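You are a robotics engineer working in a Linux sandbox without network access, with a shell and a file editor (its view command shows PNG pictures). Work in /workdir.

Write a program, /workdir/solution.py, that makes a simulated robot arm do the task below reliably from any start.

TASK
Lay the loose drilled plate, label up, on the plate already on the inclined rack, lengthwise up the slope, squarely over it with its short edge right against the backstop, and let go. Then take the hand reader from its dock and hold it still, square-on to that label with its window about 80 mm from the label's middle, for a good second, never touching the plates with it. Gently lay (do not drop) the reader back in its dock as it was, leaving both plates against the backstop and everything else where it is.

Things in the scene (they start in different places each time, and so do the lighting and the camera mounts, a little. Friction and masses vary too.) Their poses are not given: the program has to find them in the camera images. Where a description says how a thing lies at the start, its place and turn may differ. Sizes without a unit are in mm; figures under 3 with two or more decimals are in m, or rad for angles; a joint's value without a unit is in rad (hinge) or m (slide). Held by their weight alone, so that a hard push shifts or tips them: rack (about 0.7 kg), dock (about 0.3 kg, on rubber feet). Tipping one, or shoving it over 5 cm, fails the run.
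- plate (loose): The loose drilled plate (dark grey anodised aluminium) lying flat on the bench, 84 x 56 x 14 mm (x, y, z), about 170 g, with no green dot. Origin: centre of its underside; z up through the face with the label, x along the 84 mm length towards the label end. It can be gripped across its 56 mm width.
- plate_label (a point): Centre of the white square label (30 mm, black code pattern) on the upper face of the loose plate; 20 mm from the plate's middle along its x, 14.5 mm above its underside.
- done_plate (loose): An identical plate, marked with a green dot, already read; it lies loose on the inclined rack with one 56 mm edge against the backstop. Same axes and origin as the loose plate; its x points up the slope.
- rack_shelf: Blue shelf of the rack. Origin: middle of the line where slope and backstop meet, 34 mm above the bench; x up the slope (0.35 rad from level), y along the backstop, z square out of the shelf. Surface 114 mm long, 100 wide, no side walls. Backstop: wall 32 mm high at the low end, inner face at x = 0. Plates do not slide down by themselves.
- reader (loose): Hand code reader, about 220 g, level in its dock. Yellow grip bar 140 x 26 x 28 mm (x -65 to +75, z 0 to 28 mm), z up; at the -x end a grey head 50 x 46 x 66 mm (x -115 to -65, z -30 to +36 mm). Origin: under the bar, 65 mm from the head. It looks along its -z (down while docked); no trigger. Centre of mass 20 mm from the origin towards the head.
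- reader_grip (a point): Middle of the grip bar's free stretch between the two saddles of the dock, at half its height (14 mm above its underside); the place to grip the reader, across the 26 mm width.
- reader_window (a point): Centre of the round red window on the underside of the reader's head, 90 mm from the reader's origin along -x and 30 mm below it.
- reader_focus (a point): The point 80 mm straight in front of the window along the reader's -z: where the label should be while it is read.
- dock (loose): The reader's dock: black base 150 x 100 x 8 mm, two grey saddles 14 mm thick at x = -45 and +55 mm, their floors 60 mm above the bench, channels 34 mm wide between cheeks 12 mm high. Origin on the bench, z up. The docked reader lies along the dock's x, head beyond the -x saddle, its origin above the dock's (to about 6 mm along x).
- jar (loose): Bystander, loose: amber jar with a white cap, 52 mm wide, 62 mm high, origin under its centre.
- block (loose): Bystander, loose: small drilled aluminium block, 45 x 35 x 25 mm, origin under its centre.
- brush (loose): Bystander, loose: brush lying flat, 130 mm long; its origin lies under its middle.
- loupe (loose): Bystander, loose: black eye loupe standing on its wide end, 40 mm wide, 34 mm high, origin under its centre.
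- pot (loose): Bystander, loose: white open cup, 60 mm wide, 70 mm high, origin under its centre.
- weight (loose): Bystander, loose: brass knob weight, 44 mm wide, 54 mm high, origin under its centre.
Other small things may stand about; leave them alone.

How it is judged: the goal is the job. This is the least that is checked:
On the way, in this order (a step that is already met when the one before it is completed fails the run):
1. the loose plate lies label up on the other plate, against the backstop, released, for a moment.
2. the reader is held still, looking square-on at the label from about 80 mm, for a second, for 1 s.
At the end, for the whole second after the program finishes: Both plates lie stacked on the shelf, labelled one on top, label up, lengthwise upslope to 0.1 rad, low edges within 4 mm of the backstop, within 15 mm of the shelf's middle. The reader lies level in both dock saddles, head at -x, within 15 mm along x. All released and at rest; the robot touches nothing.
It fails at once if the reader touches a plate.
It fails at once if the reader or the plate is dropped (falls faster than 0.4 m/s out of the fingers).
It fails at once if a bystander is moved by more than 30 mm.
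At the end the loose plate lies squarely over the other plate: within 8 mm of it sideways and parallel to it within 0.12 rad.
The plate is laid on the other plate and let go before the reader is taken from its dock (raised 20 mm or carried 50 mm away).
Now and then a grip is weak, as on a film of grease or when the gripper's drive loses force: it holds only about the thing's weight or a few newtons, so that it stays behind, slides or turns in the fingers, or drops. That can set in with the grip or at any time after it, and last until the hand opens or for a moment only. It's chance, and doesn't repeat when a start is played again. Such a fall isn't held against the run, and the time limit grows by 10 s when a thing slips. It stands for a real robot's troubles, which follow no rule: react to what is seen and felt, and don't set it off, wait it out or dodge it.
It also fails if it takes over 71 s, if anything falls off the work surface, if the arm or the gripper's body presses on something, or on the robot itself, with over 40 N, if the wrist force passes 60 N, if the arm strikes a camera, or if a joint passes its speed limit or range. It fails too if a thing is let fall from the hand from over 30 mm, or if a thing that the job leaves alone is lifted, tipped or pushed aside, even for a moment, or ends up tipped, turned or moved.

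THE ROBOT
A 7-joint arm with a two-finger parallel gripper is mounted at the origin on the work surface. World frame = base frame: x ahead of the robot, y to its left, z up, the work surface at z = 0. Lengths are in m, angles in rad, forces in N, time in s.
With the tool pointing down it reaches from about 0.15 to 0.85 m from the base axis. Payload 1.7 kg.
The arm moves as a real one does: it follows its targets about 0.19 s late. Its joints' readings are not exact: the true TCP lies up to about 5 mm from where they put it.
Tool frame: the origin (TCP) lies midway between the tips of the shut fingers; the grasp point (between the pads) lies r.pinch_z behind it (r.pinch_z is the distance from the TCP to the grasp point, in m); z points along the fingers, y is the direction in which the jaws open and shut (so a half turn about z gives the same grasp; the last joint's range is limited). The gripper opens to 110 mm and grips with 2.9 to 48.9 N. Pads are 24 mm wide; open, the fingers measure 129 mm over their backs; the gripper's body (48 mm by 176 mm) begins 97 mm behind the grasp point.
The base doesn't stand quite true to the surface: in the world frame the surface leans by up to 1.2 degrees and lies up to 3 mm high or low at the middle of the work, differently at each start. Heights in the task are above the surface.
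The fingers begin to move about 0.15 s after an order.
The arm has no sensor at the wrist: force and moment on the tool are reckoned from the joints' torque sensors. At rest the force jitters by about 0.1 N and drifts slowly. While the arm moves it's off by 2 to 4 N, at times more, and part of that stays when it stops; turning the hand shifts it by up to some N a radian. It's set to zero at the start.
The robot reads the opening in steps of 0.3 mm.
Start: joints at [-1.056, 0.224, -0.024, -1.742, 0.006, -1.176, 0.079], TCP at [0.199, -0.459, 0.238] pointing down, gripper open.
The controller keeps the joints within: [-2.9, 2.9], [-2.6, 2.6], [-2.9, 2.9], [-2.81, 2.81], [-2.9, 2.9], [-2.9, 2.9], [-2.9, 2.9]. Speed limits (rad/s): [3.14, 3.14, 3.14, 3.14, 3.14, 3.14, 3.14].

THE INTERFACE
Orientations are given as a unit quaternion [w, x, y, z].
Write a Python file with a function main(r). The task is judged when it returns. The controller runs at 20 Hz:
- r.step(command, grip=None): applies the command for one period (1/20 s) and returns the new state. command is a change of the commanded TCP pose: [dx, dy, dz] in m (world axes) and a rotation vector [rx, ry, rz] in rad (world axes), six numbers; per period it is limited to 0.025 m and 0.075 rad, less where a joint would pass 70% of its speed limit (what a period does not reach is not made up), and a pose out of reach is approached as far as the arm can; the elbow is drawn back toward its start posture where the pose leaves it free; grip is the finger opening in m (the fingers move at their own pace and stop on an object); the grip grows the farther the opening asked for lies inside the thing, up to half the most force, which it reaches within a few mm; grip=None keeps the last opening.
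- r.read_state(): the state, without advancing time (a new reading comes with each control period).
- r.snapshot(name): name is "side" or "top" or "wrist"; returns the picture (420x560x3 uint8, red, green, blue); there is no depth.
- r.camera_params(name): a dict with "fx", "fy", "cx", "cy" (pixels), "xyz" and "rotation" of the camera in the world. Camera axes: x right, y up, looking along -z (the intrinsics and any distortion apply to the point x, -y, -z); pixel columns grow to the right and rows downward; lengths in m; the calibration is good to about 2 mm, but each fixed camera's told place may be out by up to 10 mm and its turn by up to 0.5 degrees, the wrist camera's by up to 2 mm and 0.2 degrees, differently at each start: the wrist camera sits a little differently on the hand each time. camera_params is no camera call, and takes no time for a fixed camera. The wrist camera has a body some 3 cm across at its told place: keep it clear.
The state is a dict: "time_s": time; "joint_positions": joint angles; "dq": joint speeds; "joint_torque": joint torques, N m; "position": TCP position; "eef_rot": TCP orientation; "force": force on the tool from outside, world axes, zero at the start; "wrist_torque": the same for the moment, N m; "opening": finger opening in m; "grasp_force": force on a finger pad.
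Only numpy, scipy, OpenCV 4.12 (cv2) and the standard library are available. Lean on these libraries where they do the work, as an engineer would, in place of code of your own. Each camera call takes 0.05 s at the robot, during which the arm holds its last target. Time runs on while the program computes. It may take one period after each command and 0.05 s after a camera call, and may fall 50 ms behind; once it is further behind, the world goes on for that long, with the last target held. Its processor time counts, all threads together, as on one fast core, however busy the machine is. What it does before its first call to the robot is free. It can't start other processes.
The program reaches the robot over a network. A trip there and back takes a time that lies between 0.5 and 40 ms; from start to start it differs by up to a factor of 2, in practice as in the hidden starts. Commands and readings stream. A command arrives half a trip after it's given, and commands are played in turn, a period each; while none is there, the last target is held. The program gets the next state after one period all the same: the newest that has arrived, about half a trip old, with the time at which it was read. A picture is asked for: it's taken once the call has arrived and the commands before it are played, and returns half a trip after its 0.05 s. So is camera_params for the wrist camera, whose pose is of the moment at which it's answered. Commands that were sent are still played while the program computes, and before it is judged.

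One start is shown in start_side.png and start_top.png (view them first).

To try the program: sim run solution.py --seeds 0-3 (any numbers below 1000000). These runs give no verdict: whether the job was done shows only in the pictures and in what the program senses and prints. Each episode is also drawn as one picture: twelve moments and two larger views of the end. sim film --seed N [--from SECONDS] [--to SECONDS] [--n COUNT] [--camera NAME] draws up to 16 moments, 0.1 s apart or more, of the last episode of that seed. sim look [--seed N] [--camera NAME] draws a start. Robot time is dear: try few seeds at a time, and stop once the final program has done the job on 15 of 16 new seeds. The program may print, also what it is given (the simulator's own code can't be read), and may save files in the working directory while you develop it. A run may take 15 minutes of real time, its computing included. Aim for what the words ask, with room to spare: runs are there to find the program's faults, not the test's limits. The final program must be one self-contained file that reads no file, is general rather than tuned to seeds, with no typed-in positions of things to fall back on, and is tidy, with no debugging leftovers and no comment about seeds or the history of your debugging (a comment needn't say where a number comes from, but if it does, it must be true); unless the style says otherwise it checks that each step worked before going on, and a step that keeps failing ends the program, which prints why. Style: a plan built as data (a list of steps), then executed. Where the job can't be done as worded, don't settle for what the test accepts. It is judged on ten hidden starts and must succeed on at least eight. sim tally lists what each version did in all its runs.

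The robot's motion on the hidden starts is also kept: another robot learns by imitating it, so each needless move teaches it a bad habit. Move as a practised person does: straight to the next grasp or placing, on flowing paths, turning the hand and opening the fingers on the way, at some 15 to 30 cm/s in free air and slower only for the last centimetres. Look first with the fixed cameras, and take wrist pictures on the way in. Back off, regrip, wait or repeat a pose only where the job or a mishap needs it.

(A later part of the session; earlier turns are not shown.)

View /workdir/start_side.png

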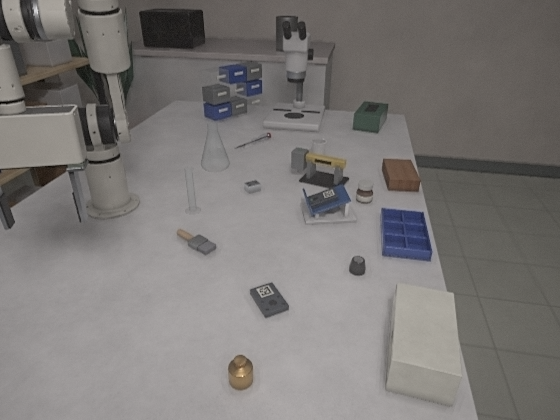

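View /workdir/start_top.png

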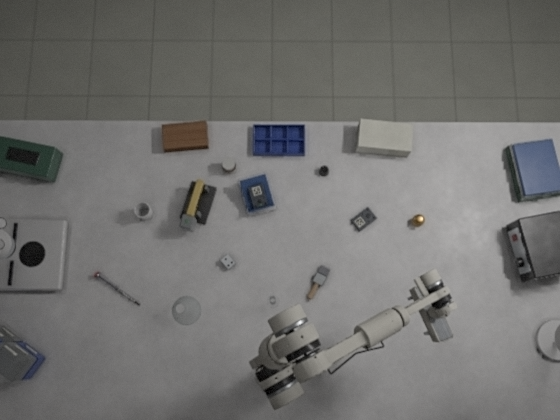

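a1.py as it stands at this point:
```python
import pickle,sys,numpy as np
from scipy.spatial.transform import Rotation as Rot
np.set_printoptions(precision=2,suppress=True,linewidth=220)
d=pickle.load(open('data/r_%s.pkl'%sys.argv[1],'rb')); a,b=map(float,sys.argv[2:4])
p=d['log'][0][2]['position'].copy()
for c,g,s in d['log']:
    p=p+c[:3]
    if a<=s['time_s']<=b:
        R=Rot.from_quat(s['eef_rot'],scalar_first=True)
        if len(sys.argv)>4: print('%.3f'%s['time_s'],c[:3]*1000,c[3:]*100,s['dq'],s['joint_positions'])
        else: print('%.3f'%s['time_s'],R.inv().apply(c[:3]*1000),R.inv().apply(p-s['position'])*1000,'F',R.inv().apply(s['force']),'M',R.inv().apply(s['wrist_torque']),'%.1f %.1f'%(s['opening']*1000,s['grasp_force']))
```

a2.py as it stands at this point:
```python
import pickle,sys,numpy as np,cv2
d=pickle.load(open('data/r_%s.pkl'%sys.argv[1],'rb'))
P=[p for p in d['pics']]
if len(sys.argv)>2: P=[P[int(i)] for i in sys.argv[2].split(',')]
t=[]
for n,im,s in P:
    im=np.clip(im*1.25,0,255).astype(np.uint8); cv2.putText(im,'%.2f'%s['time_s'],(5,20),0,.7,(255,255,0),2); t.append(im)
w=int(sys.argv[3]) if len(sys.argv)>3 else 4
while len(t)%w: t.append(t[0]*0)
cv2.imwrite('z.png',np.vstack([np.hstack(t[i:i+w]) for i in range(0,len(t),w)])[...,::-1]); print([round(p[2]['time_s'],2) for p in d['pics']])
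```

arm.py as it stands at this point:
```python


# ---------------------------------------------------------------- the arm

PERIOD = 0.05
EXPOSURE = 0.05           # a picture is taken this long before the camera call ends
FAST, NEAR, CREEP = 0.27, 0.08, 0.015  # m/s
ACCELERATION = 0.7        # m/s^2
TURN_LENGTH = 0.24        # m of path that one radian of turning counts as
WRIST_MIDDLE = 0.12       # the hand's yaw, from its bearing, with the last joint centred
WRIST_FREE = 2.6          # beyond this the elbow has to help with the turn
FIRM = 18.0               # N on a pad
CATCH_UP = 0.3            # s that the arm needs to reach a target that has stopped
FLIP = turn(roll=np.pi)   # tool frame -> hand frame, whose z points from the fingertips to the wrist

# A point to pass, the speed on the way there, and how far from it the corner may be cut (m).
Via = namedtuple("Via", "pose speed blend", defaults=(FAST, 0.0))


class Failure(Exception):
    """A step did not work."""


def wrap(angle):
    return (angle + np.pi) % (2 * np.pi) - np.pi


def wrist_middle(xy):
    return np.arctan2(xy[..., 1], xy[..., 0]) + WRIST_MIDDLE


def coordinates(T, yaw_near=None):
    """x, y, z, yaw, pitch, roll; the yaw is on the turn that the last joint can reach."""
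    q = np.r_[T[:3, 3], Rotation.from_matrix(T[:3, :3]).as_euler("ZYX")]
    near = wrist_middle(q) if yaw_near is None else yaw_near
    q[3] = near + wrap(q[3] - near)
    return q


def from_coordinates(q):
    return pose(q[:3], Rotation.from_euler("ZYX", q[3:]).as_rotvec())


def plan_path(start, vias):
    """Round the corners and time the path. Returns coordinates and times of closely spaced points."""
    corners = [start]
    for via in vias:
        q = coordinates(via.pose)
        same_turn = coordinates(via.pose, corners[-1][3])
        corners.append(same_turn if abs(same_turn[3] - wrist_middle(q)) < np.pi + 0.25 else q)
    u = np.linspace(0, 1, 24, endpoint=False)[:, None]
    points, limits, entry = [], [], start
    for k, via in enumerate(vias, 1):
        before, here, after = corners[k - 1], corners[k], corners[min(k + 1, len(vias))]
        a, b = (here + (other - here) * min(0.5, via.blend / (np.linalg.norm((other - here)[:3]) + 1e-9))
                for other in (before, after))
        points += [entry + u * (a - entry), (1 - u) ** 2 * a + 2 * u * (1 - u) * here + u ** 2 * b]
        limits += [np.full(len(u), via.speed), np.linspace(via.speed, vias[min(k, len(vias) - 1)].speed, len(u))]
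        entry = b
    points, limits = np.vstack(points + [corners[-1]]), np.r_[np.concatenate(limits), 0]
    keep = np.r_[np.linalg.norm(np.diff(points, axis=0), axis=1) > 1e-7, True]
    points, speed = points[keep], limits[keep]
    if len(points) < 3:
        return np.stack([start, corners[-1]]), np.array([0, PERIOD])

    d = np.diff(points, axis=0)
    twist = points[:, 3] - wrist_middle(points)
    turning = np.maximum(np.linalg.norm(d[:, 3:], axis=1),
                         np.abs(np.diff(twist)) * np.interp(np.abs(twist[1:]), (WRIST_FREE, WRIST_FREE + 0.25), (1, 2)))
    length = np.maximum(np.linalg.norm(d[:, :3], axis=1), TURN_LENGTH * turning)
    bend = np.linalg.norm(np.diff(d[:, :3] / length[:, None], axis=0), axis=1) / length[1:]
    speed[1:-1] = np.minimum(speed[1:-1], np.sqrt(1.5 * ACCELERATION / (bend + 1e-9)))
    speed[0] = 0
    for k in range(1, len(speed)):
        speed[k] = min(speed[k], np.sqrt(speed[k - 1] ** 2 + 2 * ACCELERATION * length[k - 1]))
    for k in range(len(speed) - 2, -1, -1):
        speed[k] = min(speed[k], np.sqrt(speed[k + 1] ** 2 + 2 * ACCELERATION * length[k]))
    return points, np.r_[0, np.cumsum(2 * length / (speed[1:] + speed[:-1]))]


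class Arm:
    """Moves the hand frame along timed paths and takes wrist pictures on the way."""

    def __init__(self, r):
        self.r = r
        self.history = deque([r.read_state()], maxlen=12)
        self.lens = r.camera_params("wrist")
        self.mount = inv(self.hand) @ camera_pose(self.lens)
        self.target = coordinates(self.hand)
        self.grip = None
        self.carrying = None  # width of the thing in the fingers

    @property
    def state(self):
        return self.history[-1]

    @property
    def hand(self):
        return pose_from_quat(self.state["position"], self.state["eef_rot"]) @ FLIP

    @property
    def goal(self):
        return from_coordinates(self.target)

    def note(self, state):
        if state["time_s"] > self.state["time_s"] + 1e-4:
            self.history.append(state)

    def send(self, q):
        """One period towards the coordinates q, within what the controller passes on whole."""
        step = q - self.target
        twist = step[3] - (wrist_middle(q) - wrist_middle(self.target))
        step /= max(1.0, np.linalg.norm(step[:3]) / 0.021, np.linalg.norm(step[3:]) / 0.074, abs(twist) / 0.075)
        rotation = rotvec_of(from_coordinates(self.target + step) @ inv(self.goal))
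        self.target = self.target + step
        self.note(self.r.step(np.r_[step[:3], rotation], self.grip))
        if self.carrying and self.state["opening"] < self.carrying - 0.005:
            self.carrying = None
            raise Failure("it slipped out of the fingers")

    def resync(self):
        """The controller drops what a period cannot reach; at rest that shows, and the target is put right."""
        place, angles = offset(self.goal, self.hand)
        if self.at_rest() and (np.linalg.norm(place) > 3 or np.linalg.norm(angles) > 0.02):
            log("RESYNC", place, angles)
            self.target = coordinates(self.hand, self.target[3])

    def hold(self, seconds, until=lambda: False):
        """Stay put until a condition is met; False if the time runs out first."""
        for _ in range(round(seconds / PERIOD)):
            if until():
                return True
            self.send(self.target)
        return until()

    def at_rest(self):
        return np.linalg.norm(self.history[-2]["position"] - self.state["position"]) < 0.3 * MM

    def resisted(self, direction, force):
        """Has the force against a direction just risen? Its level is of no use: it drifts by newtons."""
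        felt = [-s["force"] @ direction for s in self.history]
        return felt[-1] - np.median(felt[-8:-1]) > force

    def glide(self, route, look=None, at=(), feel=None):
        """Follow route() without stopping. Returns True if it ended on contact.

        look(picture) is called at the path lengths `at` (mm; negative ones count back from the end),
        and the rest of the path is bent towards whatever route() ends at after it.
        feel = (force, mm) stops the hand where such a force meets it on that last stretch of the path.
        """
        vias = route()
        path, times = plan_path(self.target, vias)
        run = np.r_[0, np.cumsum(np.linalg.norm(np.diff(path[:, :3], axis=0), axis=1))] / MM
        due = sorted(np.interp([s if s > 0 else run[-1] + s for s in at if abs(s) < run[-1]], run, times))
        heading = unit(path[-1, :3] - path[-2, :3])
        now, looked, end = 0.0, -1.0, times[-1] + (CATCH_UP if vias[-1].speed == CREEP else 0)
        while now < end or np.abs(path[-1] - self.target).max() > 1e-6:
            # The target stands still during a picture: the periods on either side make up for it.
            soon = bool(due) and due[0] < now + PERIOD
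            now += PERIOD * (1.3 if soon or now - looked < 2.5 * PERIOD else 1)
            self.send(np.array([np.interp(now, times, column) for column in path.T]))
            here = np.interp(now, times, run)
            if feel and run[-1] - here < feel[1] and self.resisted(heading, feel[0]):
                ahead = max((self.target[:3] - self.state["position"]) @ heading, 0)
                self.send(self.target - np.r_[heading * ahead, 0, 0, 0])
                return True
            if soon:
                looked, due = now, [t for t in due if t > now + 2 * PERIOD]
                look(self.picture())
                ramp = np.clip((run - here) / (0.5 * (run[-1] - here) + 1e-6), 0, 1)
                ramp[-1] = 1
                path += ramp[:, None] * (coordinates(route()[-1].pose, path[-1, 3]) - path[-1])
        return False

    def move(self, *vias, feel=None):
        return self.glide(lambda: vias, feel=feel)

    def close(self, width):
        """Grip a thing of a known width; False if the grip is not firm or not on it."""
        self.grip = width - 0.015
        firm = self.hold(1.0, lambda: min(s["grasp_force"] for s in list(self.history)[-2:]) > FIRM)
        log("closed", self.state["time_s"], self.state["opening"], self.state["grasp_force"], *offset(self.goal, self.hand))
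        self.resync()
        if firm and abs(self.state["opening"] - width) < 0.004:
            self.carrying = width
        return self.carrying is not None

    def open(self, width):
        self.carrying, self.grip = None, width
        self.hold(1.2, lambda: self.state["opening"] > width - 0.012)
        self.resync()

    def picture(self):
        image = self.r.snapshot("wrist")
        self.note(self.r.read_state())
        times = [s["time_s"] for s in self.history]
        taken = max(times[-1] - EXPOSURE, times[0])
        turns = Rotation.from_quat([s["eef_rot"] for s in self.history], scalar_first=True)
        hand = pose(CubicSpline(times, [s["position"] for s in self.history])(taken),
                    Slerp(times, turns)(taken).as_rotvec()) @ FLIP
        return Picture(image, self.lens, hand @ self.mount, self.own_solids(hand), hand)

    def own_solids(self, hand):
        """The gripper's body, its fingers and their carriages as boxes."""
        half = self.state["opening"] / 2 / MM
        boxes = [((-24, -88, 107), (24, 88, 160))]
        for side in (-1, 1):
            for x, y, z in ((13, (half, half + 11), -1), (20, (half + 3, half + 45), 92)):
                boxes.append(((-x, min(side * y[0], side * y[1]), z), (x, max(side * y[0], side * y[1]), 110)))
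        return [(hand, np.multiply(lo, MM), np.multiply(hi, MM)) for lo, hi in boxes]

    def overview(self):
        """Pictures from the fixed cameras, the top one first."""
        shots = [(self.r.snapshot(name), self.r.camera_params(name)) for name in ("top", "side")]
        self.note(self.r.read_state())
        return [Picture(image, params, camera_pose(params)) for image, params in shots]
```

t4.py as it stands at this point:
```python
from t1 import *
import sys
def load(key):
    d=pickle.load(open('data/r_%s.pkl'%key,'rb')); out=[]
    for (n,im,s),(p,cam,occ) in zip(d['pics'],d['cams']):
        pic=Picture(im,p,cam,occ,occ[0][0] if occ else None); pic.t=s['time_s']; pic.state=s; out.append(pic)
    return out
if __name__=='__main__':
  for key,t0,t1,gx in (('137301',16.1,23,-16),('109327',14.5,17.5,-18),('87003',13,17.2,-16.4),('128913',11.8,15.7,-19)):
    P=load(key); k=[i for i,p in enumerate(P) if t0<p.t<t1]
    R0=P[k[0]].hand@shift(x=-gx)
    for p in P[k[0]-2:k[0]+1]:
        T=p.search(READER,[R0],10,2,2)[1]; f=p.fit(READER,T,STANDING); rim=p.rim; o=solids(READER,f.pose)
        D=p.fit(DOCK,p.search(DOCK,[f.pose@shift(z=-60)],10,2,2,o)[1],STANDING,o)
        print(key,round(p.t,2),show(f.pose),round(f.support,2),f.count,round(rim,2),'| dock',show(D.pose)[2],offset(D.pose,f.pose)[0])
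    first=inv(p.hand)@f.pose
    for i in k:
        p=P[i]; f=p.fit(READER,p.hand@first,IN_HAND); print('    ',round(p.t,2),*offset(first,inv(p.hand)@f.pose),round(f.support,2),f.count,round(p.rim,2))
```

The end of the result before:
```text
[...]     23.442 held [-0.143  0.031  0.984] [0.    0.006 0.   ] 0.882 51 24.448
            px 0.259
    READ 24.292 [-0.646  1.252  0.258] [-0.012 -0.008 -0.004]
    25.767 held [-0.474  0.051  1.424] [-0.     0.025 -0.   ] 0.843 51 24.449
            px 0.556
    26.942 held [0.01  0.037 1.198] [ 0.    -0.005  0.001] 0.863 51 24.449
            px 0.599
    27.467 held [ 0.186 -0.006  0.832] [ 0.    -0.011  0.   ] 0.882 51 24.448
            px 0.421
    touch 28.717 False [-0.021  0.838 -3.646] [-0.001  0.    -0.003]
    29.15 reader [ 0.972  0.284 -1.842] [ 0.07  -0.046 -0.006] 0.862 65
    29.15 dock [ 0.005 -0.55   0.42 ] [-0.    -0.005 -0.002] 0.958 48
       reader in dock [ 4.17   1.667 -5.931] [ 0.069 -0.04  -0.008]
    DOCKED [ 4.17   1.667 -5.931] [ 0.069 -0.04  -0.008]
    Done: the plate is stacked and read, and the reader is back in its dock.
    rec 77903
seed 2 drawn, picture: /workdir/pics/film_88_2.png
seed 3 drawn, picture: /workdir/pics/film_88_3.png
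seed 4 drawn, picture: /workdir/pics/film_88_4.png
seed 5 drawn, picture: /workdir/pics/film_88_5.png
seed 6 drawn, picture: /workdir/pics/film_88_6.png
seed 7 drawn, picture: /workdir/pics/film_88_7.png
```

```bash
cd /workdir; python3 a1.py 128913 11.8 13.4 | cut -c1-140; echo; python3 a1.py 109327 14.7 15.7 | cut -c1-140; for k in 128913 109327; do python3 - <<E
import pickle,numpy as np
L=pickle.load(open('data/r_$k.pkl','rb'))['log']
f=np.array([np.linalg.norm(s['force']) for c,g,s in L]); print([(round(L[i][2]['time_s'],2),round(f[i])) for i in np.nonzero(f>14)[0]])
E
done; sim film --seed 4 --from 12 --to 16.5 --n 16 --camera side; python3 a2.py 128913 12,13,14,15,16,17,18,19
```

View /workdir/z.png

```text
11.817 [0. 0. 0.] [-0.43 -0.26  1.07] F [ 3.71 -0.65 -1.3 ] M [ 0.07  0.49 -0.08] 34.5 0.0
11.867 [0. 0. 0.] [-0.46 -0.15  0.94] F [ 3.53 -1.61 -1.77] M [ 0.17  0.46 -0.12] 26.7 0.2
11.917 [0. 0. 0.] [-0.47 -0.17  0.92] F [ 3.03 -0.96 -3.18] M [ 0.12  0.37 -0.1 ] 25.7 24.4
11.967 [0. 0. 0.] [-0.47 -0.17  0.92] F [ 3.04 -0.81 -3.34] M [ 0.11  0.39 -0.09] 25.7 24.4
12.100 [-0.   -0.   -1.49] [-0.52 -0.19 -0.71] F [ 3.68 -0.85 -2.32] M [ 0.08  0.5  -0.08] 26.1 10.8
12.150 [-0.   -0.   -2.12] [-0.47 -0.18 -3.01] F [ 3.86 -0.63 -1.94] M [ 0.04  0.55 -0.06] 26.1 9.3
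12.200 [-0.    0.   -4.29] [-0.47 -0.18 -7.3 ] F [ 3.7  -0.82 -1.84] M [ 0.04  0.5  -0.05] 26.1 9.1
12.250 [-0.01  0.   -6.14] [ -0.18  -0.18 -13.38] F [ 4.46 -1.35  0.41] M [ 0.13  0.62 -0.07] 26.1 9.1
12.300 [-0.04  0.01 -7.86] [  0.92  -0.3  -20.41] F [ 4.85 -0.69  1.2 ] M [ 0.11  0.75 -0.14] 26.1 9.1
12.350 [ -0.09   0.01 -12.85] [  1.7   -0.39 -30.76] F [ 3.36 -1.2   1.49] M [ 0.17  0.52 -0.08] 26.1 9.1
12.483 [ 0.14 -0.14  0.86] [  1.04  -0.32 -13.68] F [ 2.33 -0.2   2.81] M [ 0.05  0.48 -0.07] 26.1 9.1
12.533 [ 0.41 -0.43  2.56] [ 0.22 -0.53 -4.94] F [2.56 0.04 1.9 ] M [ 0.06  0.47 -0.06] 25.7 9.1
12.583 [ 0.65 -0.69  4.15] [ 0.12 -1.07  3.13] F [1.79 0.05 1.91] M [ 0.05  0.33 -0.03] 25.7 9.1
12.633 [ 0.46 -0.5   3.48] [ 0.14 -1.69  8.48] F [ -0.47   2.83 -21.09] M [-0.51 -0.02  0.  ] 21.7 17.5
12.683 [-0.02 -0.01  3.79] [-1.17 -2.76 13.24] F [ 1.88  3.29 -9.71] M [-0.63  0.2  -0.02] 14.8 7.2
12.733 [0. 0. 0.] [-2.04 -3.41 13.13] F [  0.51   5.77 -24.93] M [-1.09 -0.06 -0.03] 12.6 17.0
12.783 [0. 0. 0.] [-4.1  -3.31 12.7 ] F [  1.73   0.57 -30.43] M [ 0.3   0.07 -0.03] 13.8 15.1
12.833 [0. 0. 0.] [-6.53 -2.32 12.59] F [  1.84   3.17 -38.46] M [-0.29  0.   -0.07] 13.8 19.6
12.883 [0. 0. 0.] [-7.9  -1.73 12.34] F [ -1.32   3.31 -43.33] M [-0.35 -0.6  -0.03] 17.3 21.1
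12.933 [0. 0. 0.] [-7.9  -1.04 11.99] F [ -2.39  -2.02 -42.86] M [ 1.05 -0.75 -0.07] 22.3 21.1
12.983 [0. 0. 0.] [-7.83  0.57 11.3 ] F [ -0.67  -2.81 -33.46] M [ 1.   -0.35 -0.12] 29.5 15.7
13.033 [0. 0. 0.] [-7.55  1.16  9.33] F [ 4.06  0.21 -3.51] M [-0.08  0.53 -0.08] 37.1 0.8
13.083 [0. 0. 0.] [-4.23  0.47  5.82] F [ 2.93 -0.62 -1.1 ] M [ 0.02  0.39 -0.08] 45.2 0.0
13.133 [0. 0. 0.] [-1.75 -0.08  3.23] F [ 3.1  -0.8  -1.24] M [ 0.1   0.42 -0.07] 51.8 0.0
13.183 [0. 0. 0.] [-0.74 -0.3   1.89] F [ 3.52 -1.   -1.98] M [ 0.09  0.41 -0.07] 54.6 0.0
13.233 [0. 0. 0.] [-0.48 -0.35  1.29] F [ 3.54 -1.2  -2.49] M [ 0.09  0.41 -0.06] 55.6 0.0
13.283 [0. 0. 0.] [-0.4  -0.22  0.97] F [ 3.55 -1.35 -2.69] M [ 0.11  0.44 -0.06] 55.9 0.0
13.333 [0. 0. 0.] [-0.46 -0.06  0.8 ] F [ 3.48 -1.26 -2.48] M [ 0.11  0.43 -0.07] 55.9 0.0
13.383 [0. 0. 0.] [-0.45  0.06  0.68] F [ 3.43 -1.31 -2.7 ] M [ 0.09  0.43 -0.07] 55.9 0.0

14.733 [0. 0. 0.] [-0.46  0.12  0.69] F [-2.44 -0.65 -9.69] M [-0.14 -0.58 -0.03] 25.7 24.4
14.867 [ 0.  -0.  -1.5] [-0.6   0.17 -1.05] F [ 0.34 -1.28 -2.3 ] M [-0.12 -0.01  0.01] 26.1 9.9
14.917 [ 0.  -0.  -2.1] [-0.44  0.15 -3.41] F [ 0.35 -1.67 -1.64] M [0.01 0.04 0.  ] 26.1 7.4
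14.967 [ 0.01 -0.01 -4.28] [-0.32  0.15 -7.79] F [ 0.37 -1.85 -1.61] M [-0.01 -0.   -0.01] 26.1 7.2
15.017 [ 0.01 -0.01 -6.14] [ -0.21   0.06 -13.64] F [ 0.32 -1.53  0.05] M [-0.01  0.03  0.  ] 26.1 7.2
15.067 [-0.   -0.   -7.87] [  0.41  -0.35 -20.4 ] F [-0.07 -2.7   0.83] M [0.02 0.04 0.03] 26.1 7.2
15.117 [ -0.03   0.01 -12.85] [  1.19  -0.87 -30.9 ] F [-0.75 -1.07  2.5 ] M [0.15 0.03 0.04] 26.1 7.1
15.250 [-0.07 -0.12  0.88] [  0.84  -1.17 -14.52] F [ 0.6  -0.13  2.69] M [ 0.05 -0.03 -0.06] 26.1 7.1
15.300 [-0.23 -0.36  2.58] [-0.51 -1.2  -5.46] F [-0.08 -0.65  1.9 ] M [0.05 0.02 0.02] 26.1 7.1
15.350 [-0.39 -0.6   4.31] [-1.71 -1.42  3.16] F [ 0.05 -0.44  1.52] M [0.02 0.02 0.  ] 25.4 7.1
15.400 [-0.37 -0.55  4.17] [-2.58 -1.45  9.46] F [ 0.8  -0.85 -0.61] M [ 0.13 -0.   -0.04] 17.3 0.4
15.450 [0. 0. 0.] [-2.69 -1.42  9.52] F [ 0.04 -0.32 -3.  ] M [ 0.05 -0.06 -0.01] 13.2 1.7
15.500 [0. 0. 0.] [-3.81 -1.03  9.19] F [ -1.33  -0.74 -23.59] M [ 0.02 -0.23  0.05] 11.9 11.8
15.550 [0. 0. 0.] [-5.27 -0.38  9.12] F [ -1.65  -0.19 -26.53] M [-0.12 -0.2   0.11] 11.3 12.8
15.600 [0. 0. 0.] [-6.15  0.05  9.03] F [ -2.78  -0.05 -30.3 ] M [-0.17 -0.42  0.18] 11.6 14.7
15.650 [0. 0. 0.] [-6.32  0.63  8.78] F [ -3.64  -3.13 -29.99] M [ 0.17 -0.59  0.17] 16.3 14.7
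15.700 [0. 0. 0.] [-6.26  1.    8.58] F [ -2.47  -0.57 -31.01] M [-0.41 -0.49  0.11] 23.5 15.0
[(12.63, 21), (12.73, 26), (12.78, 30), (12.83, 39), (12.88, 43), (12.93, 43), (12.98, 34)]
[(15.5, 24), (15.55, 27), (15.6, 30), (15.65, 30), (15.7, 31), (15.75, 27), (23.4, 16), (23.45, 16)]
picture: /workdir/pics/part_0_4.png
[0.1, 0.17, 2.6, 2.92, 3.86, 4.23, 6.22, 6.44, 7.08, 8.9, 10.68, 11.12, 12.05, 12.43, 13.47, 14.29, 14.97, 15.91, 16.29, 16.62, 17.66, 19.94, 21.52, 22.1, 23.57]
```

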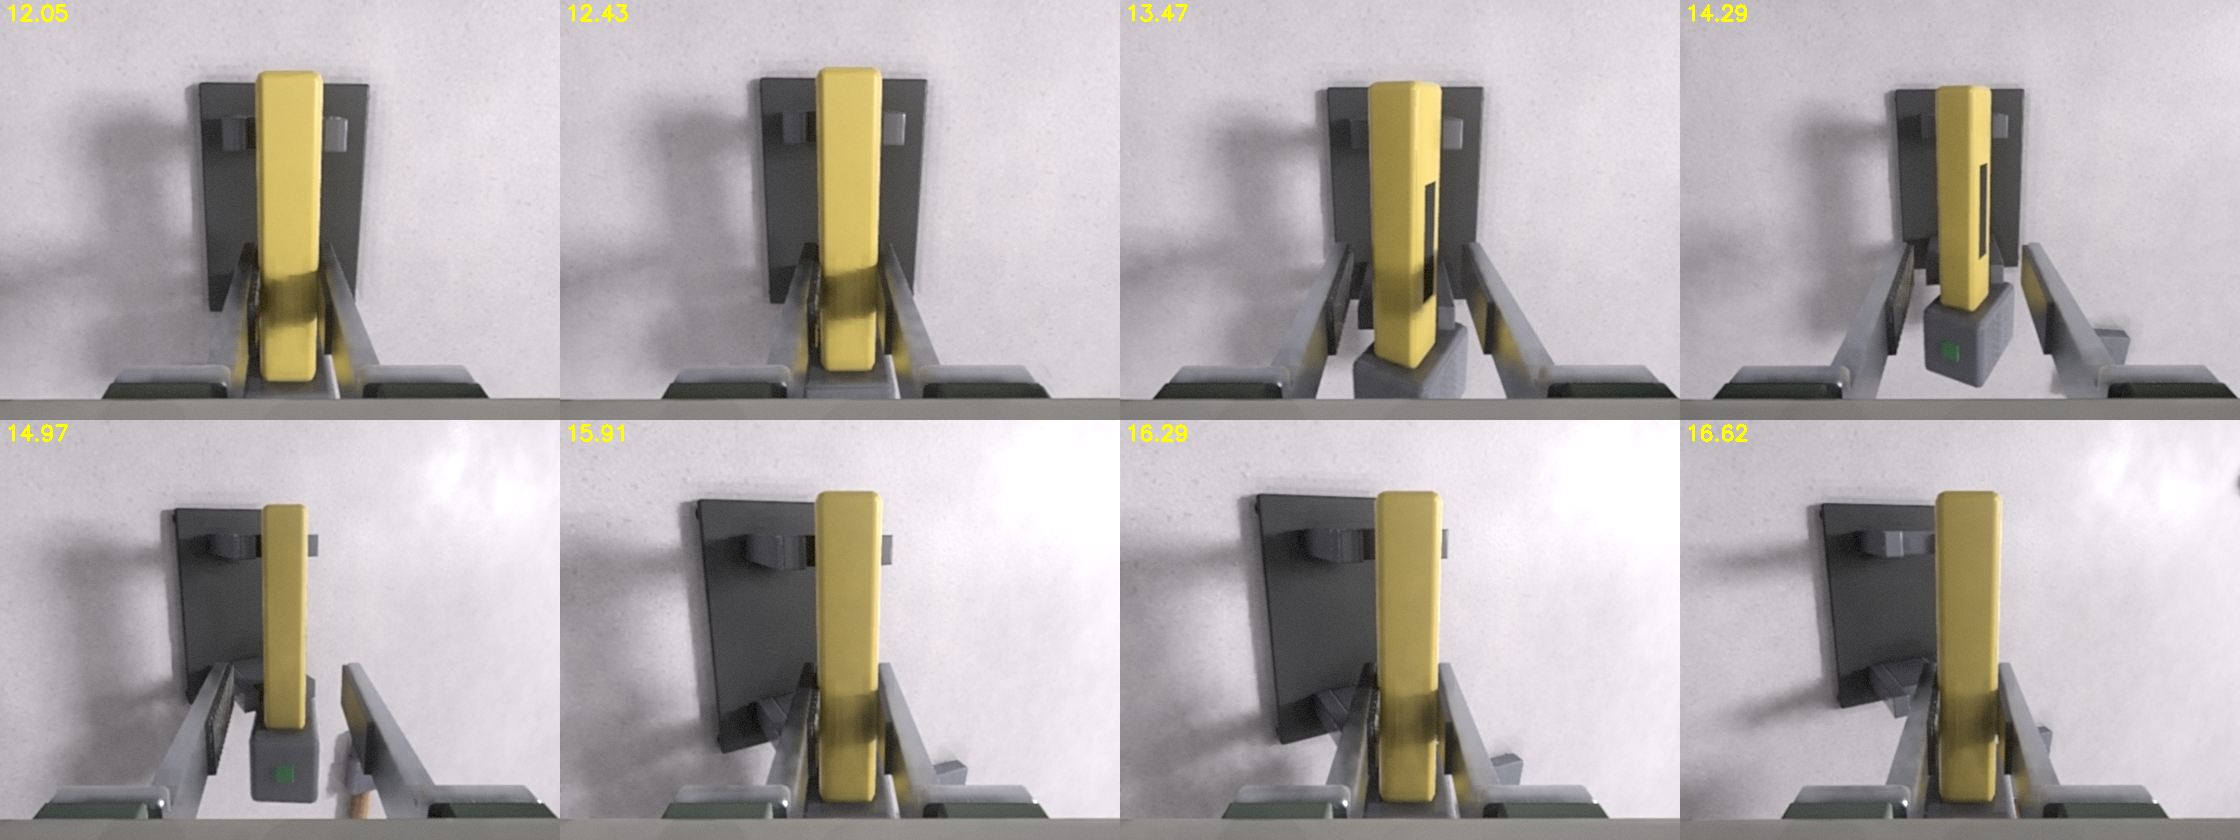

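```bash
cd /workdir; cat > t7.py <<'E'
from t4 import *
BAR=[READER[0],Part(Edges(*(c[:0] for c in READER[1].edges)),READER[1].solid)]
ims=[]
for key,t0,t1,gx in (('77903',13.9,19.4,-19),('87003',13.4,14,-19),('87003',16.8,17.3,-19),('109327',17.3,22.6,-19),('128913',15.85,22.2,-19),('169728',15.1,24,-19),('114740',14.3,22,-19)):
    P=[p for p in load(key) if t0<p.t<t1]; p=P[0]
    T=p.search(BAR,[p.hand@shift(x=19)],6,1,1.5)[1]; T=p.fit(BAR,T,(3,3,.2,.007,.007,.05)).pose
    first=inv(p.hand)@p.fit(BAR,T,IN_HAND).pose; print(key)
    for p in P:
        f=p.fit(BAR,p.hand@first,IN_HAND); b=p.outline(BAR,p.hand@first)
        mv=np.abs(((p.project(apply(f.pose,b.points))-b.pixels)*b.normals).sum(1)).max()
        print('    ',round(p.t,2),*offset(first,inv(p.hand)@f.pose),round(f.support,2),f.count,round(p.rim,2),round(mv,2))
        if key=='77903':
            im=draw(p,[(BAR,f.pose,())],4); ims.append(np.vstack([im[240:440,1000:1320],im[1400:1640,1000:1320]]))
cv2.imwrite('z.png',np.hstack(ims)[...,::-1])
E
python3 t7.py; python3 - <<'E'
import pickle,numpy as np
np.set_printoptions(precision=3,suppress=True,linewidth=200)
for k in ('87003','77903'):
    L=pickle.load(open('/workdir/data/r_%s.pkl'%k,'rb'))['log']
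    for i in range(len(L)-4):
        if abs(L[i][0][5])>.058: print(k,round(L[i][2]['time_s'],2),L[i][0],np.abs(L[i+3][2]['dq']).max().round(2),L[i+3][2]['joint_positions'])
E
```

View /workdir/z.png

```text
77903
     13.97 [ 0.004 -0.03  -1.265] [ 0.    -0.015  0.   ] 0.79 53 -0.11 2.58
     14.35 [-0.002  0.161 -1.326] [-0.    -0.014  0.   ] 0.79 53 -0.11 2.63
     14.68 [ 0.048  0.16  -1.022] [-0.    -0.019  0.   ] 0.81 53 -0.08 2.52
     15.37 [-0.078  0.142 -0.033] [-0.     0.006  0.001] 0.77 53 -0.0 0.61
     17.6 [-1.277  0.238  0.837] [-0.     0.041 -0.001] 0.79 53 0.09 5.29
     18.78 [-0.103  0.194 -0.08 ] [-0.    -0.005  0.001] 0.75 53 -0.01 0.72
     19.32 [-0.029  0.152 -0.658] [-0.    -0.013  0.001] 0.79 53 -0.06 1.57
87003
     13.5 [ 0.733 -0.051 -1.569] [ 0.    -0.013  0.   ] 0.83 53 -0.12 4.06
     13.88 [ 0.739  0.133 -1.588] [-0.    -0.017  0.001] 0.81 53 -0.11 4.29
87003
     16.86 [ 0.2   -0.025 -1.67 ] [ 0.    -0.011 -0.   ] 0.82 55 -0.15 3.17
     17.24 [ 0.351 -0.487 -2.152] [ 0.    -0.016 -0.001] 0.85 53 -0.2 4.33
109327
     17.36 [ 0.223 -0.037 -1.262] [ 0.    -0.011  0.   ] 0.87 53 -0.11 2.73
     17.74 [ 0.035 -0.503 -1.44 ] [ 0.    -0.003  0.   ] 0.86 58 -0.14 2.28
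     18.07 [ 0.068 -0.522 -1.228] [ 0.    -0.005  0.   ] 0.81 58 -0.12 2.15
     18.65 [-0.642 -0.449 -1.431] [ 0.     0.033 -0.001] 0.78 58 -0.12 1.95
     20.88 [-0.64  -0.478 -0.95 ] [ 0.     0.033 -0.001] 0.81 58 -0.08 1.93
     21.97 [-0.613 -0.509 -1.019] [ 0.     0.029 -0.002] 0.81 58 -0.08 2.13
     22.55 [-0.079 -0.521 -0.932] [ 0.    -0.     0.001] 0.78 58 -0.1 1.34
128913
     15.91 [ 0.026 -0.004 -0.202] [ 0.    -0.001  0.   ] 0.91 46 -0.02 0.05
     16.29 [ 0.223 -0.485 -0.364] [ 0.    -0.01   0.001] 0.91 47 -0.05 1.28
     16.62 [ 0.101 -0.457 -0.211] [ 0.    -0.004  0.001] 0.88 49 -0.03 1.13
     17.66 [ 0.397 -0.651 -1.53 ] [ 0.    -0.008  0.002] 0.93 46 -0.15 1.84
     19.94 [ 0.218 -0.663 -1.106] [ 0.    -0.001  0.001] 0.91 46 -0.11 1.74
     21.52 [ 0.63  -0.818 -1.632] [ 0.001 -0.022  0.002] 0.72 53 -0.17 2.29
     22.1 [ 1.496 -0.655 -0.824] [ 0.    -0.026  0.001] 0.72 53 -0.04 2.6
169728
     15.14 [ 0.015 -0.004 -0.136] [ 0.    -0.001  0.   ] 0.93 46 -0.01 0.04
     15.53 [ 0.046  0.349 -0.271] [-0.    -0.002 -0.   ] 0.98 42 -0.01 0.89
     15.85 [ 0.197  0.282 -0.808] [-0.    -0.006  0.001] 0.91 46 -0.06 0.95
     18.18 [ 0.231  0.209 -2.46 ] [-0.     0.004  0.   ] 0.74 53 -0.2 1.34
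     20.51 [ 0.227  0.23  -2.371] [-0.     0.004  0.001] 0.72 53 -0.19 1.51
     23.34 [ 0.081  0.37  -1.31 ] [-0.     0.003  0.001] 0.98 42 -0.1 1.48
     23.92 [ 0.136  0.286 -0.835] [-0.    -0.004  0.   ] 0.93 45 -0.06 0.97
114740
     14.37 [ 0.078 -0.021 -0.817] [ 0.    -0.004  0.   ] 0.85 53 -0.07 1.53
     14.75 [ 0.109  0.56  -0.601] [-0.    -0.007  0.   ] 0.83 58 -0.03 1.55
     15.08 [0.011 0.568 0.567] [-0.    -0.008  0.001] 0.81 57 0.06 1.83
     16.67 [ 0.068  0.52  -0.119] [-0.    -0.007  0.002] 0.82 55 -0.0 1.76
     18.95 [ 0.012  0.565 -0.457] [-0.    -0.007  0.002] 0.76 58 -0.03 1.86
     21.02 [-0.08   0.628  0.165] [-0.    -0.002  0.002] 0.83 58 0.03 1.96
     21.61 [-0.024  0.562  0.515] [-0.    -0.006  0.001] 0.9 51 0.06 1.78
```

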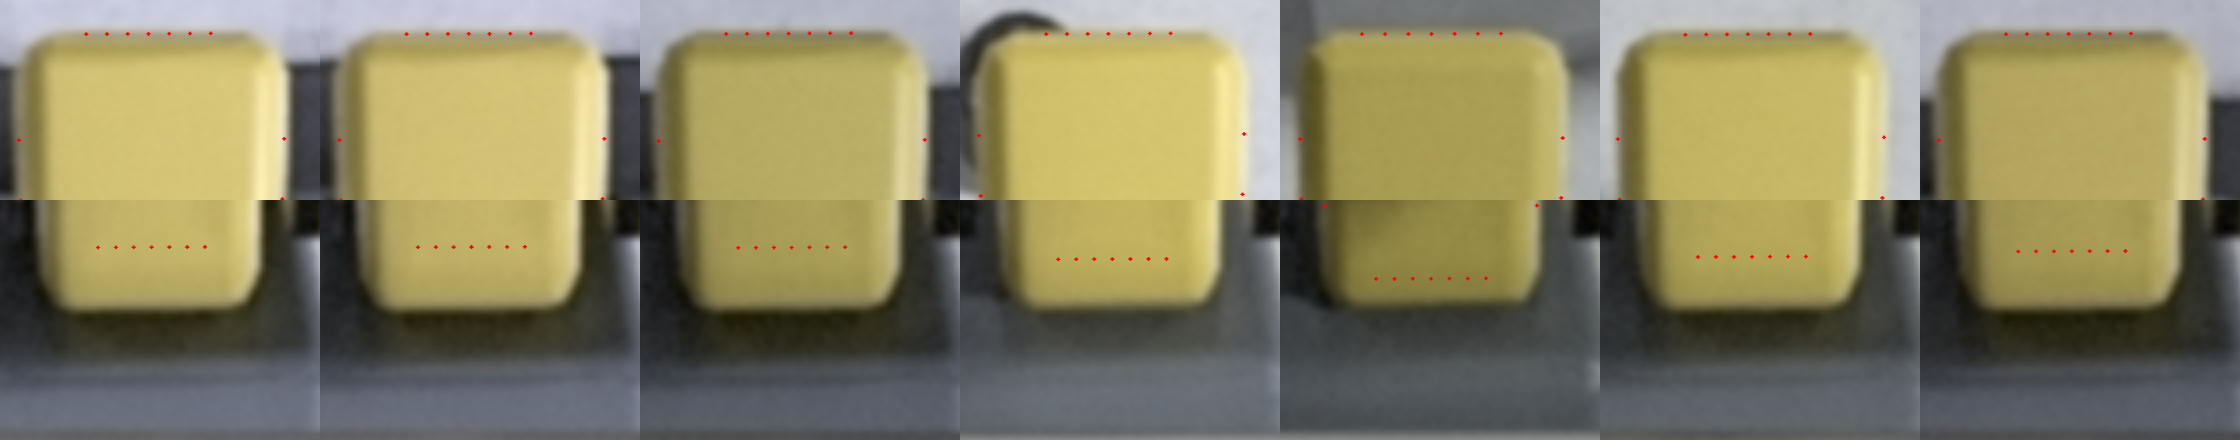

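```bash
cd /workdir; sed -i 's/((-24, -88, 107), (24, 88, 160))/((-24, -88, 116), (24, 88, 160))/' arm.py; sed -i 's/pic=Picture(im,p,cam,occ,/occ=[(T,np.where(np.isclose(lo,.107),.116,lo),hi) for T,lo,hi in occ]; pic=Picture(im,p,cam,occ,/' t4.py; python3 t7.py; python3 a1.py 87003 6.5 8.7 q;
```

```text
77903
     13.97 [0.051 0.014 0.166] [ 0.    -0.002  0.   ] 0.85 53 -1.08 0.08
     14.35 [-0.111  0.213 -0.349] [ 0.     0.004 -0.   ] 0.84 55 -0.91 0.65
     14.68 [0.104 0.196 0.31 ] [ 0.    -0.005  0.   ] 0.83 54 -1.0 0.67
     15.37 [-0.11   0.157 -0.047] [0.001 0.003 0.001] 0.87 53 -0.75 0.66
     17.6 [-0.368  0.194 -1.036] [0.    0.016 0.   ] 0.93 54 -0.48 1.09
     18.78 [-0.23   0.231 -0.419] [0.    0.005 0.   ] 0.87 54 -0.61 0.81
     19.32 [0.033 0.179 0.143] [ 0.    -0.004  0.001] 0.87 54 -0.89 0.6
87003
     13.5 [0.01  0.018 0.036] [ 0.001 -0.     0.   ] 0.98 53 -1.11 0.02
     13.88 [ 0.001  0.176 -0.077] [ 0.001 -0.001  0.001] 0.91 56 -1.04 0.51
87003
     16.86 [-0.023  0.003 -0.069] [ 0.     0.001 -0.   ] 0.91 53 -1.01 0.03
     17.24 [ 0.05  -0.418  0.098] [ 0.    -0.001 -0.001] 0.96 54 -1.16 1.29
109327
     17.36 [ 0.012 -0.     0.038] [ 0. -0.  0.] 0.91 53 -0.86 0.02
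     17.74 [-0.077 -0.514 -0.245] [0.    0.005 0.   ] 0.95 58 -0.91 1.35
     18.07 [-0.073 -0.515 -0.213] [0.    0.002 0.001] 0.88 58 -0.81 1.29
     18.65 [-0.427 -0.463 -1.506] [ 0.     0.027 -0.001] 0.91 58 -0.65 1.86
     20.88 [-0.425 -0.48  -1.776] [ 0.     0.027 -0.001] 0.91 58 -0.44 1.99
     21.97 [-0.289 -0.545 -1.009] [ 0.     0.017 -0.001] 0.93 58 -0.7 1.91
     22.55 [-0.167 -0.478 -0.539] [0.    0.006 0.   ] 0.9 58 -0.67 1.36
128913
     15.91 [ 0.017 -0.001  0.06 ] [ 0.    -0.001  0.   ] 0.94 53 -0.28 0.03
     16.29 [ 0.076 -0.448  0.347] [ 0.    -0.004  0.   ] 0.86 58 -0.34 1.26
     16.62 [ 0.024 -0.439 -0.027] [ 0.    -0.001  0.   ] 0.86 58 -0.25 1.1
     17.66 [ 0.08  -0.588  0.232] [0.    0.006 0.001] 0.92 53 -0.62 1.46
     19.94 [ 0.043 -0.623  0.006] [0.    0.006 0.   ] 0.91 53 -0.48 1.66
     21.52 [ 0.038 -0.699  0.337] [ 0.     0.003 -0.   ] 0.87 53 -0.55 1.92
     22.1 [ 0.106 -0.573  0.559] [ 0.001 -0.005 -0.   ] 0.85 53 -0.38 1.75
169728
     15.14 [0.045 0.014 0.152] [ 0.    -0.002  0.   ] 0.94 53 -0.53 0.09
     15.53 [0.007 0.395 0.03 ] [ 0.    -0.    -0.001] 0.91 53 -0.51 0.92
     15.85 [0.022 0.35  0.022] [ 0.     0.001 -0.   ] 0.96 50 -0.61 0.85
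     18.18 [-0.277  0.315 -1.342] [ 0.     0.031 -0.002] 0.94 49 -0.63 1.43
     20.51 [-0.217  0.37  -1.04 ] [ 0.     0.027 -0.001] 0.83 53 -0.67 1.5
     23.34 [-0.107  0.425 -0.503] [ 0.     0.014 -0.   ] 0.91 53 -0.64 1.42
     23.92 [-0.024  0.351 -0.122] [ 0.     0.004 -0.001] 0.96 50 -0.6 0.89
114740
     14.37 [0.045 0.018 0.158] [ 0.001 -0.002  0.   ] 0.94 53 -0.93 0.07
     14.75 [0.134 0.596 0.421] [ 0.    -0.008  0.   ] 0.95 55 -0.95 1.75
     15.08 [0.108 0.571 0.664] [ 0.    -0.013  0.002] 0.95 58 -0.72 1.97
     16.67 [-0.083  0.589  0.258] [ 0.    -0.001  0.001] 0.84 58 -0.71 1.75
     18.95 [-0.119  0.629  0.284] [ 0.    -0.002  0.002] 0.82 56 -0.78 1.96
     21.02 [-0.061  0.657  0.157] [ 0.    -0.004  0.001] 0.91 54 -0.66 2.0
     21.61 [0.103 0.578 0.67 ] [ 0.    -0.014  0.002] 0.91 58 -0.7 1.98
6.517 [  0.39 -11.65   0.22] [-0.78 -0.71  3.67] [-0.16 -0.25 -0.12 -0.37 -0.16  0.16 -0.88] [ 0.5   0.38  0.21 -1.76 -0.17 -1.02  1.73]
6.567 [  0.39 -11.58   0.21] [-0.75 -0.73  3.65] [-0.16 -0.25 -0.12 -0.38 -0.16  0.19 -0.89] [ 0.49  0.37  0.21 -1.78 -0.18 -1.01  1.69]
6.617 [  0.38 -11.51   0.21] [-0.71 -0.76  3.62] [-0.16 -0.25 -0.13 -0.38 -0.16  0.22 -0.89] [ 0.48  0.36  0.2  -1.79 -0.19 -1.    1.65]
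6.667 [  0.38 -11.44   0.21] [-0.68 -0.78  3.6 ] [-0.16 -0.25 -0.14 -0.39 -0.16  0.25 -0.89] [ 0.47  0.34  0.19 -1.81 -0.2  -0.98  1.6 ]
6.717 [  0.38 -11.38   0.21] [-0.65 -0.8   3.58] [-0.17 -0.25 -0.14 -0.39 -0.16  0.27 -0.9 ] [ 0.46  0.33  0.19 -1.83 -0.21 -0.97  1.56]
6.767 [  0.38 -11.31   0.21] [-0.62 -0.81  3.56] [-0.17 -0.25 -0.15 -0.39 -0.16  0.29 -0.9 ] [ 0.46  0.32  0.18 -1.85 -0.21 -0.96  1.51]
6.817 [  0.38 -11.26   0.21] [-0.59 -0.83  3.54] [-0.18 -0.25 -0.15 -0.39 -0.15  0.31 -0.91] [ 0.45  0.31  0.17 -1.87 -0.22 -0.94  1.47]
6.867 [  0.37 -11.2    0.21] [-0.55 -0.85  3.53] [-0.18 -0.25 -0.16 -0.39 -0.15  0.33 -0.91] [ 0.44  0.3   0.16 -1.89 -0.23 -0.93  1.42]
6.917 [  0.37 -11.15   0.21] [-0.52 -0.86  3.51] [-0.19 -0.25 -0.16 -0.39 -0.14  0.35 -0.93] [ 0.43  0.28  0.16 -1.91 -0.24 -0.91  1.38]
6.967 [  0.37 -11.1    0.21] [-0.49 -0.88  3.5 ] [-0.2  -0.25 -0.17 -0.38 -0.13  0.36 -0.94] [ 0.42  0.27  0.15 -1.93 -0.24 -0.89  1.33]
7.017 [  0.37 -11.06   0.2 ] [-0.46 -0.89  3.48] [-0.21 -0.24 -0.17 -0.38 -0.11  0.38 -0.96] [ 0.41  0.26  0.14 -1.95 -0.25 -0.87  1.28]
7.067 [  0.37 -11.02   0.2 ] [-0.42 -0.9   3.47] [-0.22 -0.25 -0.17 -0.37 -0.1   0.39 -0.97] [ 0.4   0.25  0.13 -1.97 -0.25 -0.85  1.23]
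7.117 [  0.37 -10.98   0.2 ] [-0.39 -0.91  3.46] [-0.23 -0.24 -0.17 -0.36 -0.08  0.4  -1.  ] [ 0.39  0.23  0.12 -1.99 -0.26 -0.83  1.18]
7.167 [  0.48 -14.23   0.26] [-0.46 -1.2   4.48] [-0.25 -0.23 -0.18 -0.35 -0.06  0.42 -1.03] [ 0.37  0.22  0.11 -2.01 -0.26 -0.81  1.13]
7.300 [  1.27 -14.08  -0.3 ] [-0.18 -1.32  4.54] [-0.26 -0.2  -0.17 -0.29 -0.01  0.35 -0.88] [ 0.34  0.19  0.09 -2.05 -0.27 -0.76  0.99]
7.350 [  1.27 -14.04  -0.3 ] [-0.13 -1.33  4.53] [-0.22 -0.15 -0.12 -0.22  0.    0.3  -0.82] [ 0.33  0.18  0.08 -2.06 -0.27 -0.74  0.95]
7.400 [  0.97 -10.78  -0.23] [-0.06 -1.02  3.48] [-0.27 -0.15 -0.11 -0.22  0.06  0.39 -1.01] [ 0.31  0.18  0.08 -2.07 -0.26 -0.72  0.91]
7.450 [  0.97 -10.77  -0.23] [-0.02 -1.02  3.48] [-0.35 -0.16 -0.13 -0.24  0.15  0.45 -1.2 ] [ 0.3   0.17  0.07 -2.09 -0.26 -0.7   0.85]
7.500 [  1.31 -13.99  -0.43] [ 0.02 -1.33  4.52] [-0.41 -0.16 -0.15 -0.25  0.21  0.46 -1.33] [ 0.28  0.16  0.06 -2.1  -0.25 -0.68  0.79]
7.633 [  1.63 -13.97  -1.19] [-0.1  -1.34  4.61] [-0.45 -0.12 -0.11 -0.18  0.3   0.37 -1.23] [ 0.22  0.14  0.05 -2.13 -0.21 -0.62  0.6 ]
7.683 [  2.19 -13.21  -2.86] [-0.04 -1.28  4.38] [-0.37 -0.08 -0.07 -0.13  0.28  0.29 -1.13] [ 0.2   0.14  0.04 -2.14 -0.2  -0.6   0.54]
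7.733 [ 1.93 -8.66 -3.41] [-0.03 -0.84  2.87] [-0.43 -0.06 -0.03 -0.11  0.4   0.34 -1.34] [ 0.18  0.13  0.04 -2.14 -0.18 -0.59  0.48]
7.783 [ 2.   -7.3  -4.61] [-0.12 -0.69  2.38] [-0.53 -0.03 -0.02 -0.1   0.52  0.38 -1.53] [ 0.15  0.13  0.04 -2.15 -0.15 -0.57  0.41]
7.833 [ 2.44 -5.26 -6.04] [-0.1  -0.51  1.74] [-0.57  0.01 -0.02 -0.1   0.57  0.38 -1.58] [ 0.13  0.13  0.04 -2.15 -0.13 -0.55  0.33]
7.883 [ 2.87 -3.02 -7.46] [-0.1  -0.31  1.04] [-0.56  0.06 -0.01 -0.08  0.57  0.39 -1.52] [ 0.1   0.13  0.04 -2.16 -0.1  -0.53  0.25]
7.933 [ 3.46 -0.71 -9.36] [-0.04 -0.09  0.3 ] [-0.51  0.13  0.   -0.07  0.52  0.4  -1.35] [ 0.07  0.13  0.04 -2.16 -0.07 -0.51  0.18]
7.983 [  3.69   0.18 -10.11] [ 0. -0. -0.] [-0.41  0.21  0.   -0.06  0.42  0.42 -1.09] [ 0.05  0.14  0.04 -2.16 -0.05 -0.49  0.12]
8.033 [ 3.12  0.16 -8.56] [ 0. -0. -0.] [-0.3   0.29 -0.   -0.05  0.3   0.45 -0.8 ] [ 0.03  0.16  0.04 -2.17 -0.03 -0.47  0.07]
8.083 [ 2.52  0.13 -6.92] [ 0. -0. -0.] [-0.18  0.36 -0.   -0.04  0.2   0.47 -0.54] [ 0.02  0.17  0.04 -2.17 -0.02 -0.45  0.04]
8.133 [ 2.37  0.12 -6.51] [ 0. -0. -0.] [-0.1   0.4  -0.   -0.03  0.13  0.45 -0.35] [ 0.01  0.19  0.04 -2.17 -0.01 -0.42  0.02]
8.267 [ 1.44 -0.09 -4.39] [-0.2   0.19 -0.05] [-0.    0.31 -0.02 -0.01  0.04  0.29 -0.11] [ 0.01  0.24  0.03 -2.17  0.   -0.37 -0.01]
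8.317 [ 1.43 -0.09 -4.36] [-0.19  0.19 -0.05] [ 0.    0.22 -0.02 -0.01  0.02  0.22 -0.06] [ 0.01  0.25  0.03 -2.17  0.   -0.36 -0.01]
8.367 [ 1.17 -0.03 -3.44] [-0.11  0.1  -0.03] [ 0.03  0.19 -0.04  0.    0.    0.2  -0.01] [ 0.01  0.26  0.03 -2.17  0.   -0.35 -0.02]
8.417 [ 0.94  0.05 -2.58] [-0. -0.  0.] [ 0.06  0.2  -0.07 -0.   -0.    0.18 -0.  ] [ 0.01  0.27  0.03 -2.17  0.   -0.34 -0.02]
8.467 [ 0.39  0.02 -1.07] [-0. -0.  0.] [ 0.07  0.2  -0.07 -0.   -0.02  0.16  0.02] [ 0.01  0.28  0.02 -2.17  0.   -0.33 -0.02]
8.517 [ 0.26  0.01 -0.7 ] [-0. -0.  0.] [ 0.06  0.19 -0.06  0.01 -0.01  0.14  0.01] [ 0.02  0.29  0.02 -2.17  0.   -0.32 -0.02]
8.567 [ 0.26  0.01 -0.7 ] [-0. -0.  0.] [ 0.05  0.16 -0.05  0.02 -0.    0.12  0.  ] [ 0.02  0.3   0.02 -2.17  0.   -0.31 -0.02]
8.617 [ 0.26  0.01 -0.7 ] [-0. -0.  0.] [ 0.04  0.12 -0.04  0.02  0.    0.09 -0.  ] [ 0.02  0.31  0.02 -2.17  0.   -0.31 -0.02]
8.667 [ 0.26  0.01 -0.7 ] [-0. -0.  0.] [ 0.04  0.09 -0.04  0.02 -0.    0.07 -0.02] [ 0.02  0.31  0.01 -2.17  0.   -0.31 -0.02]
```

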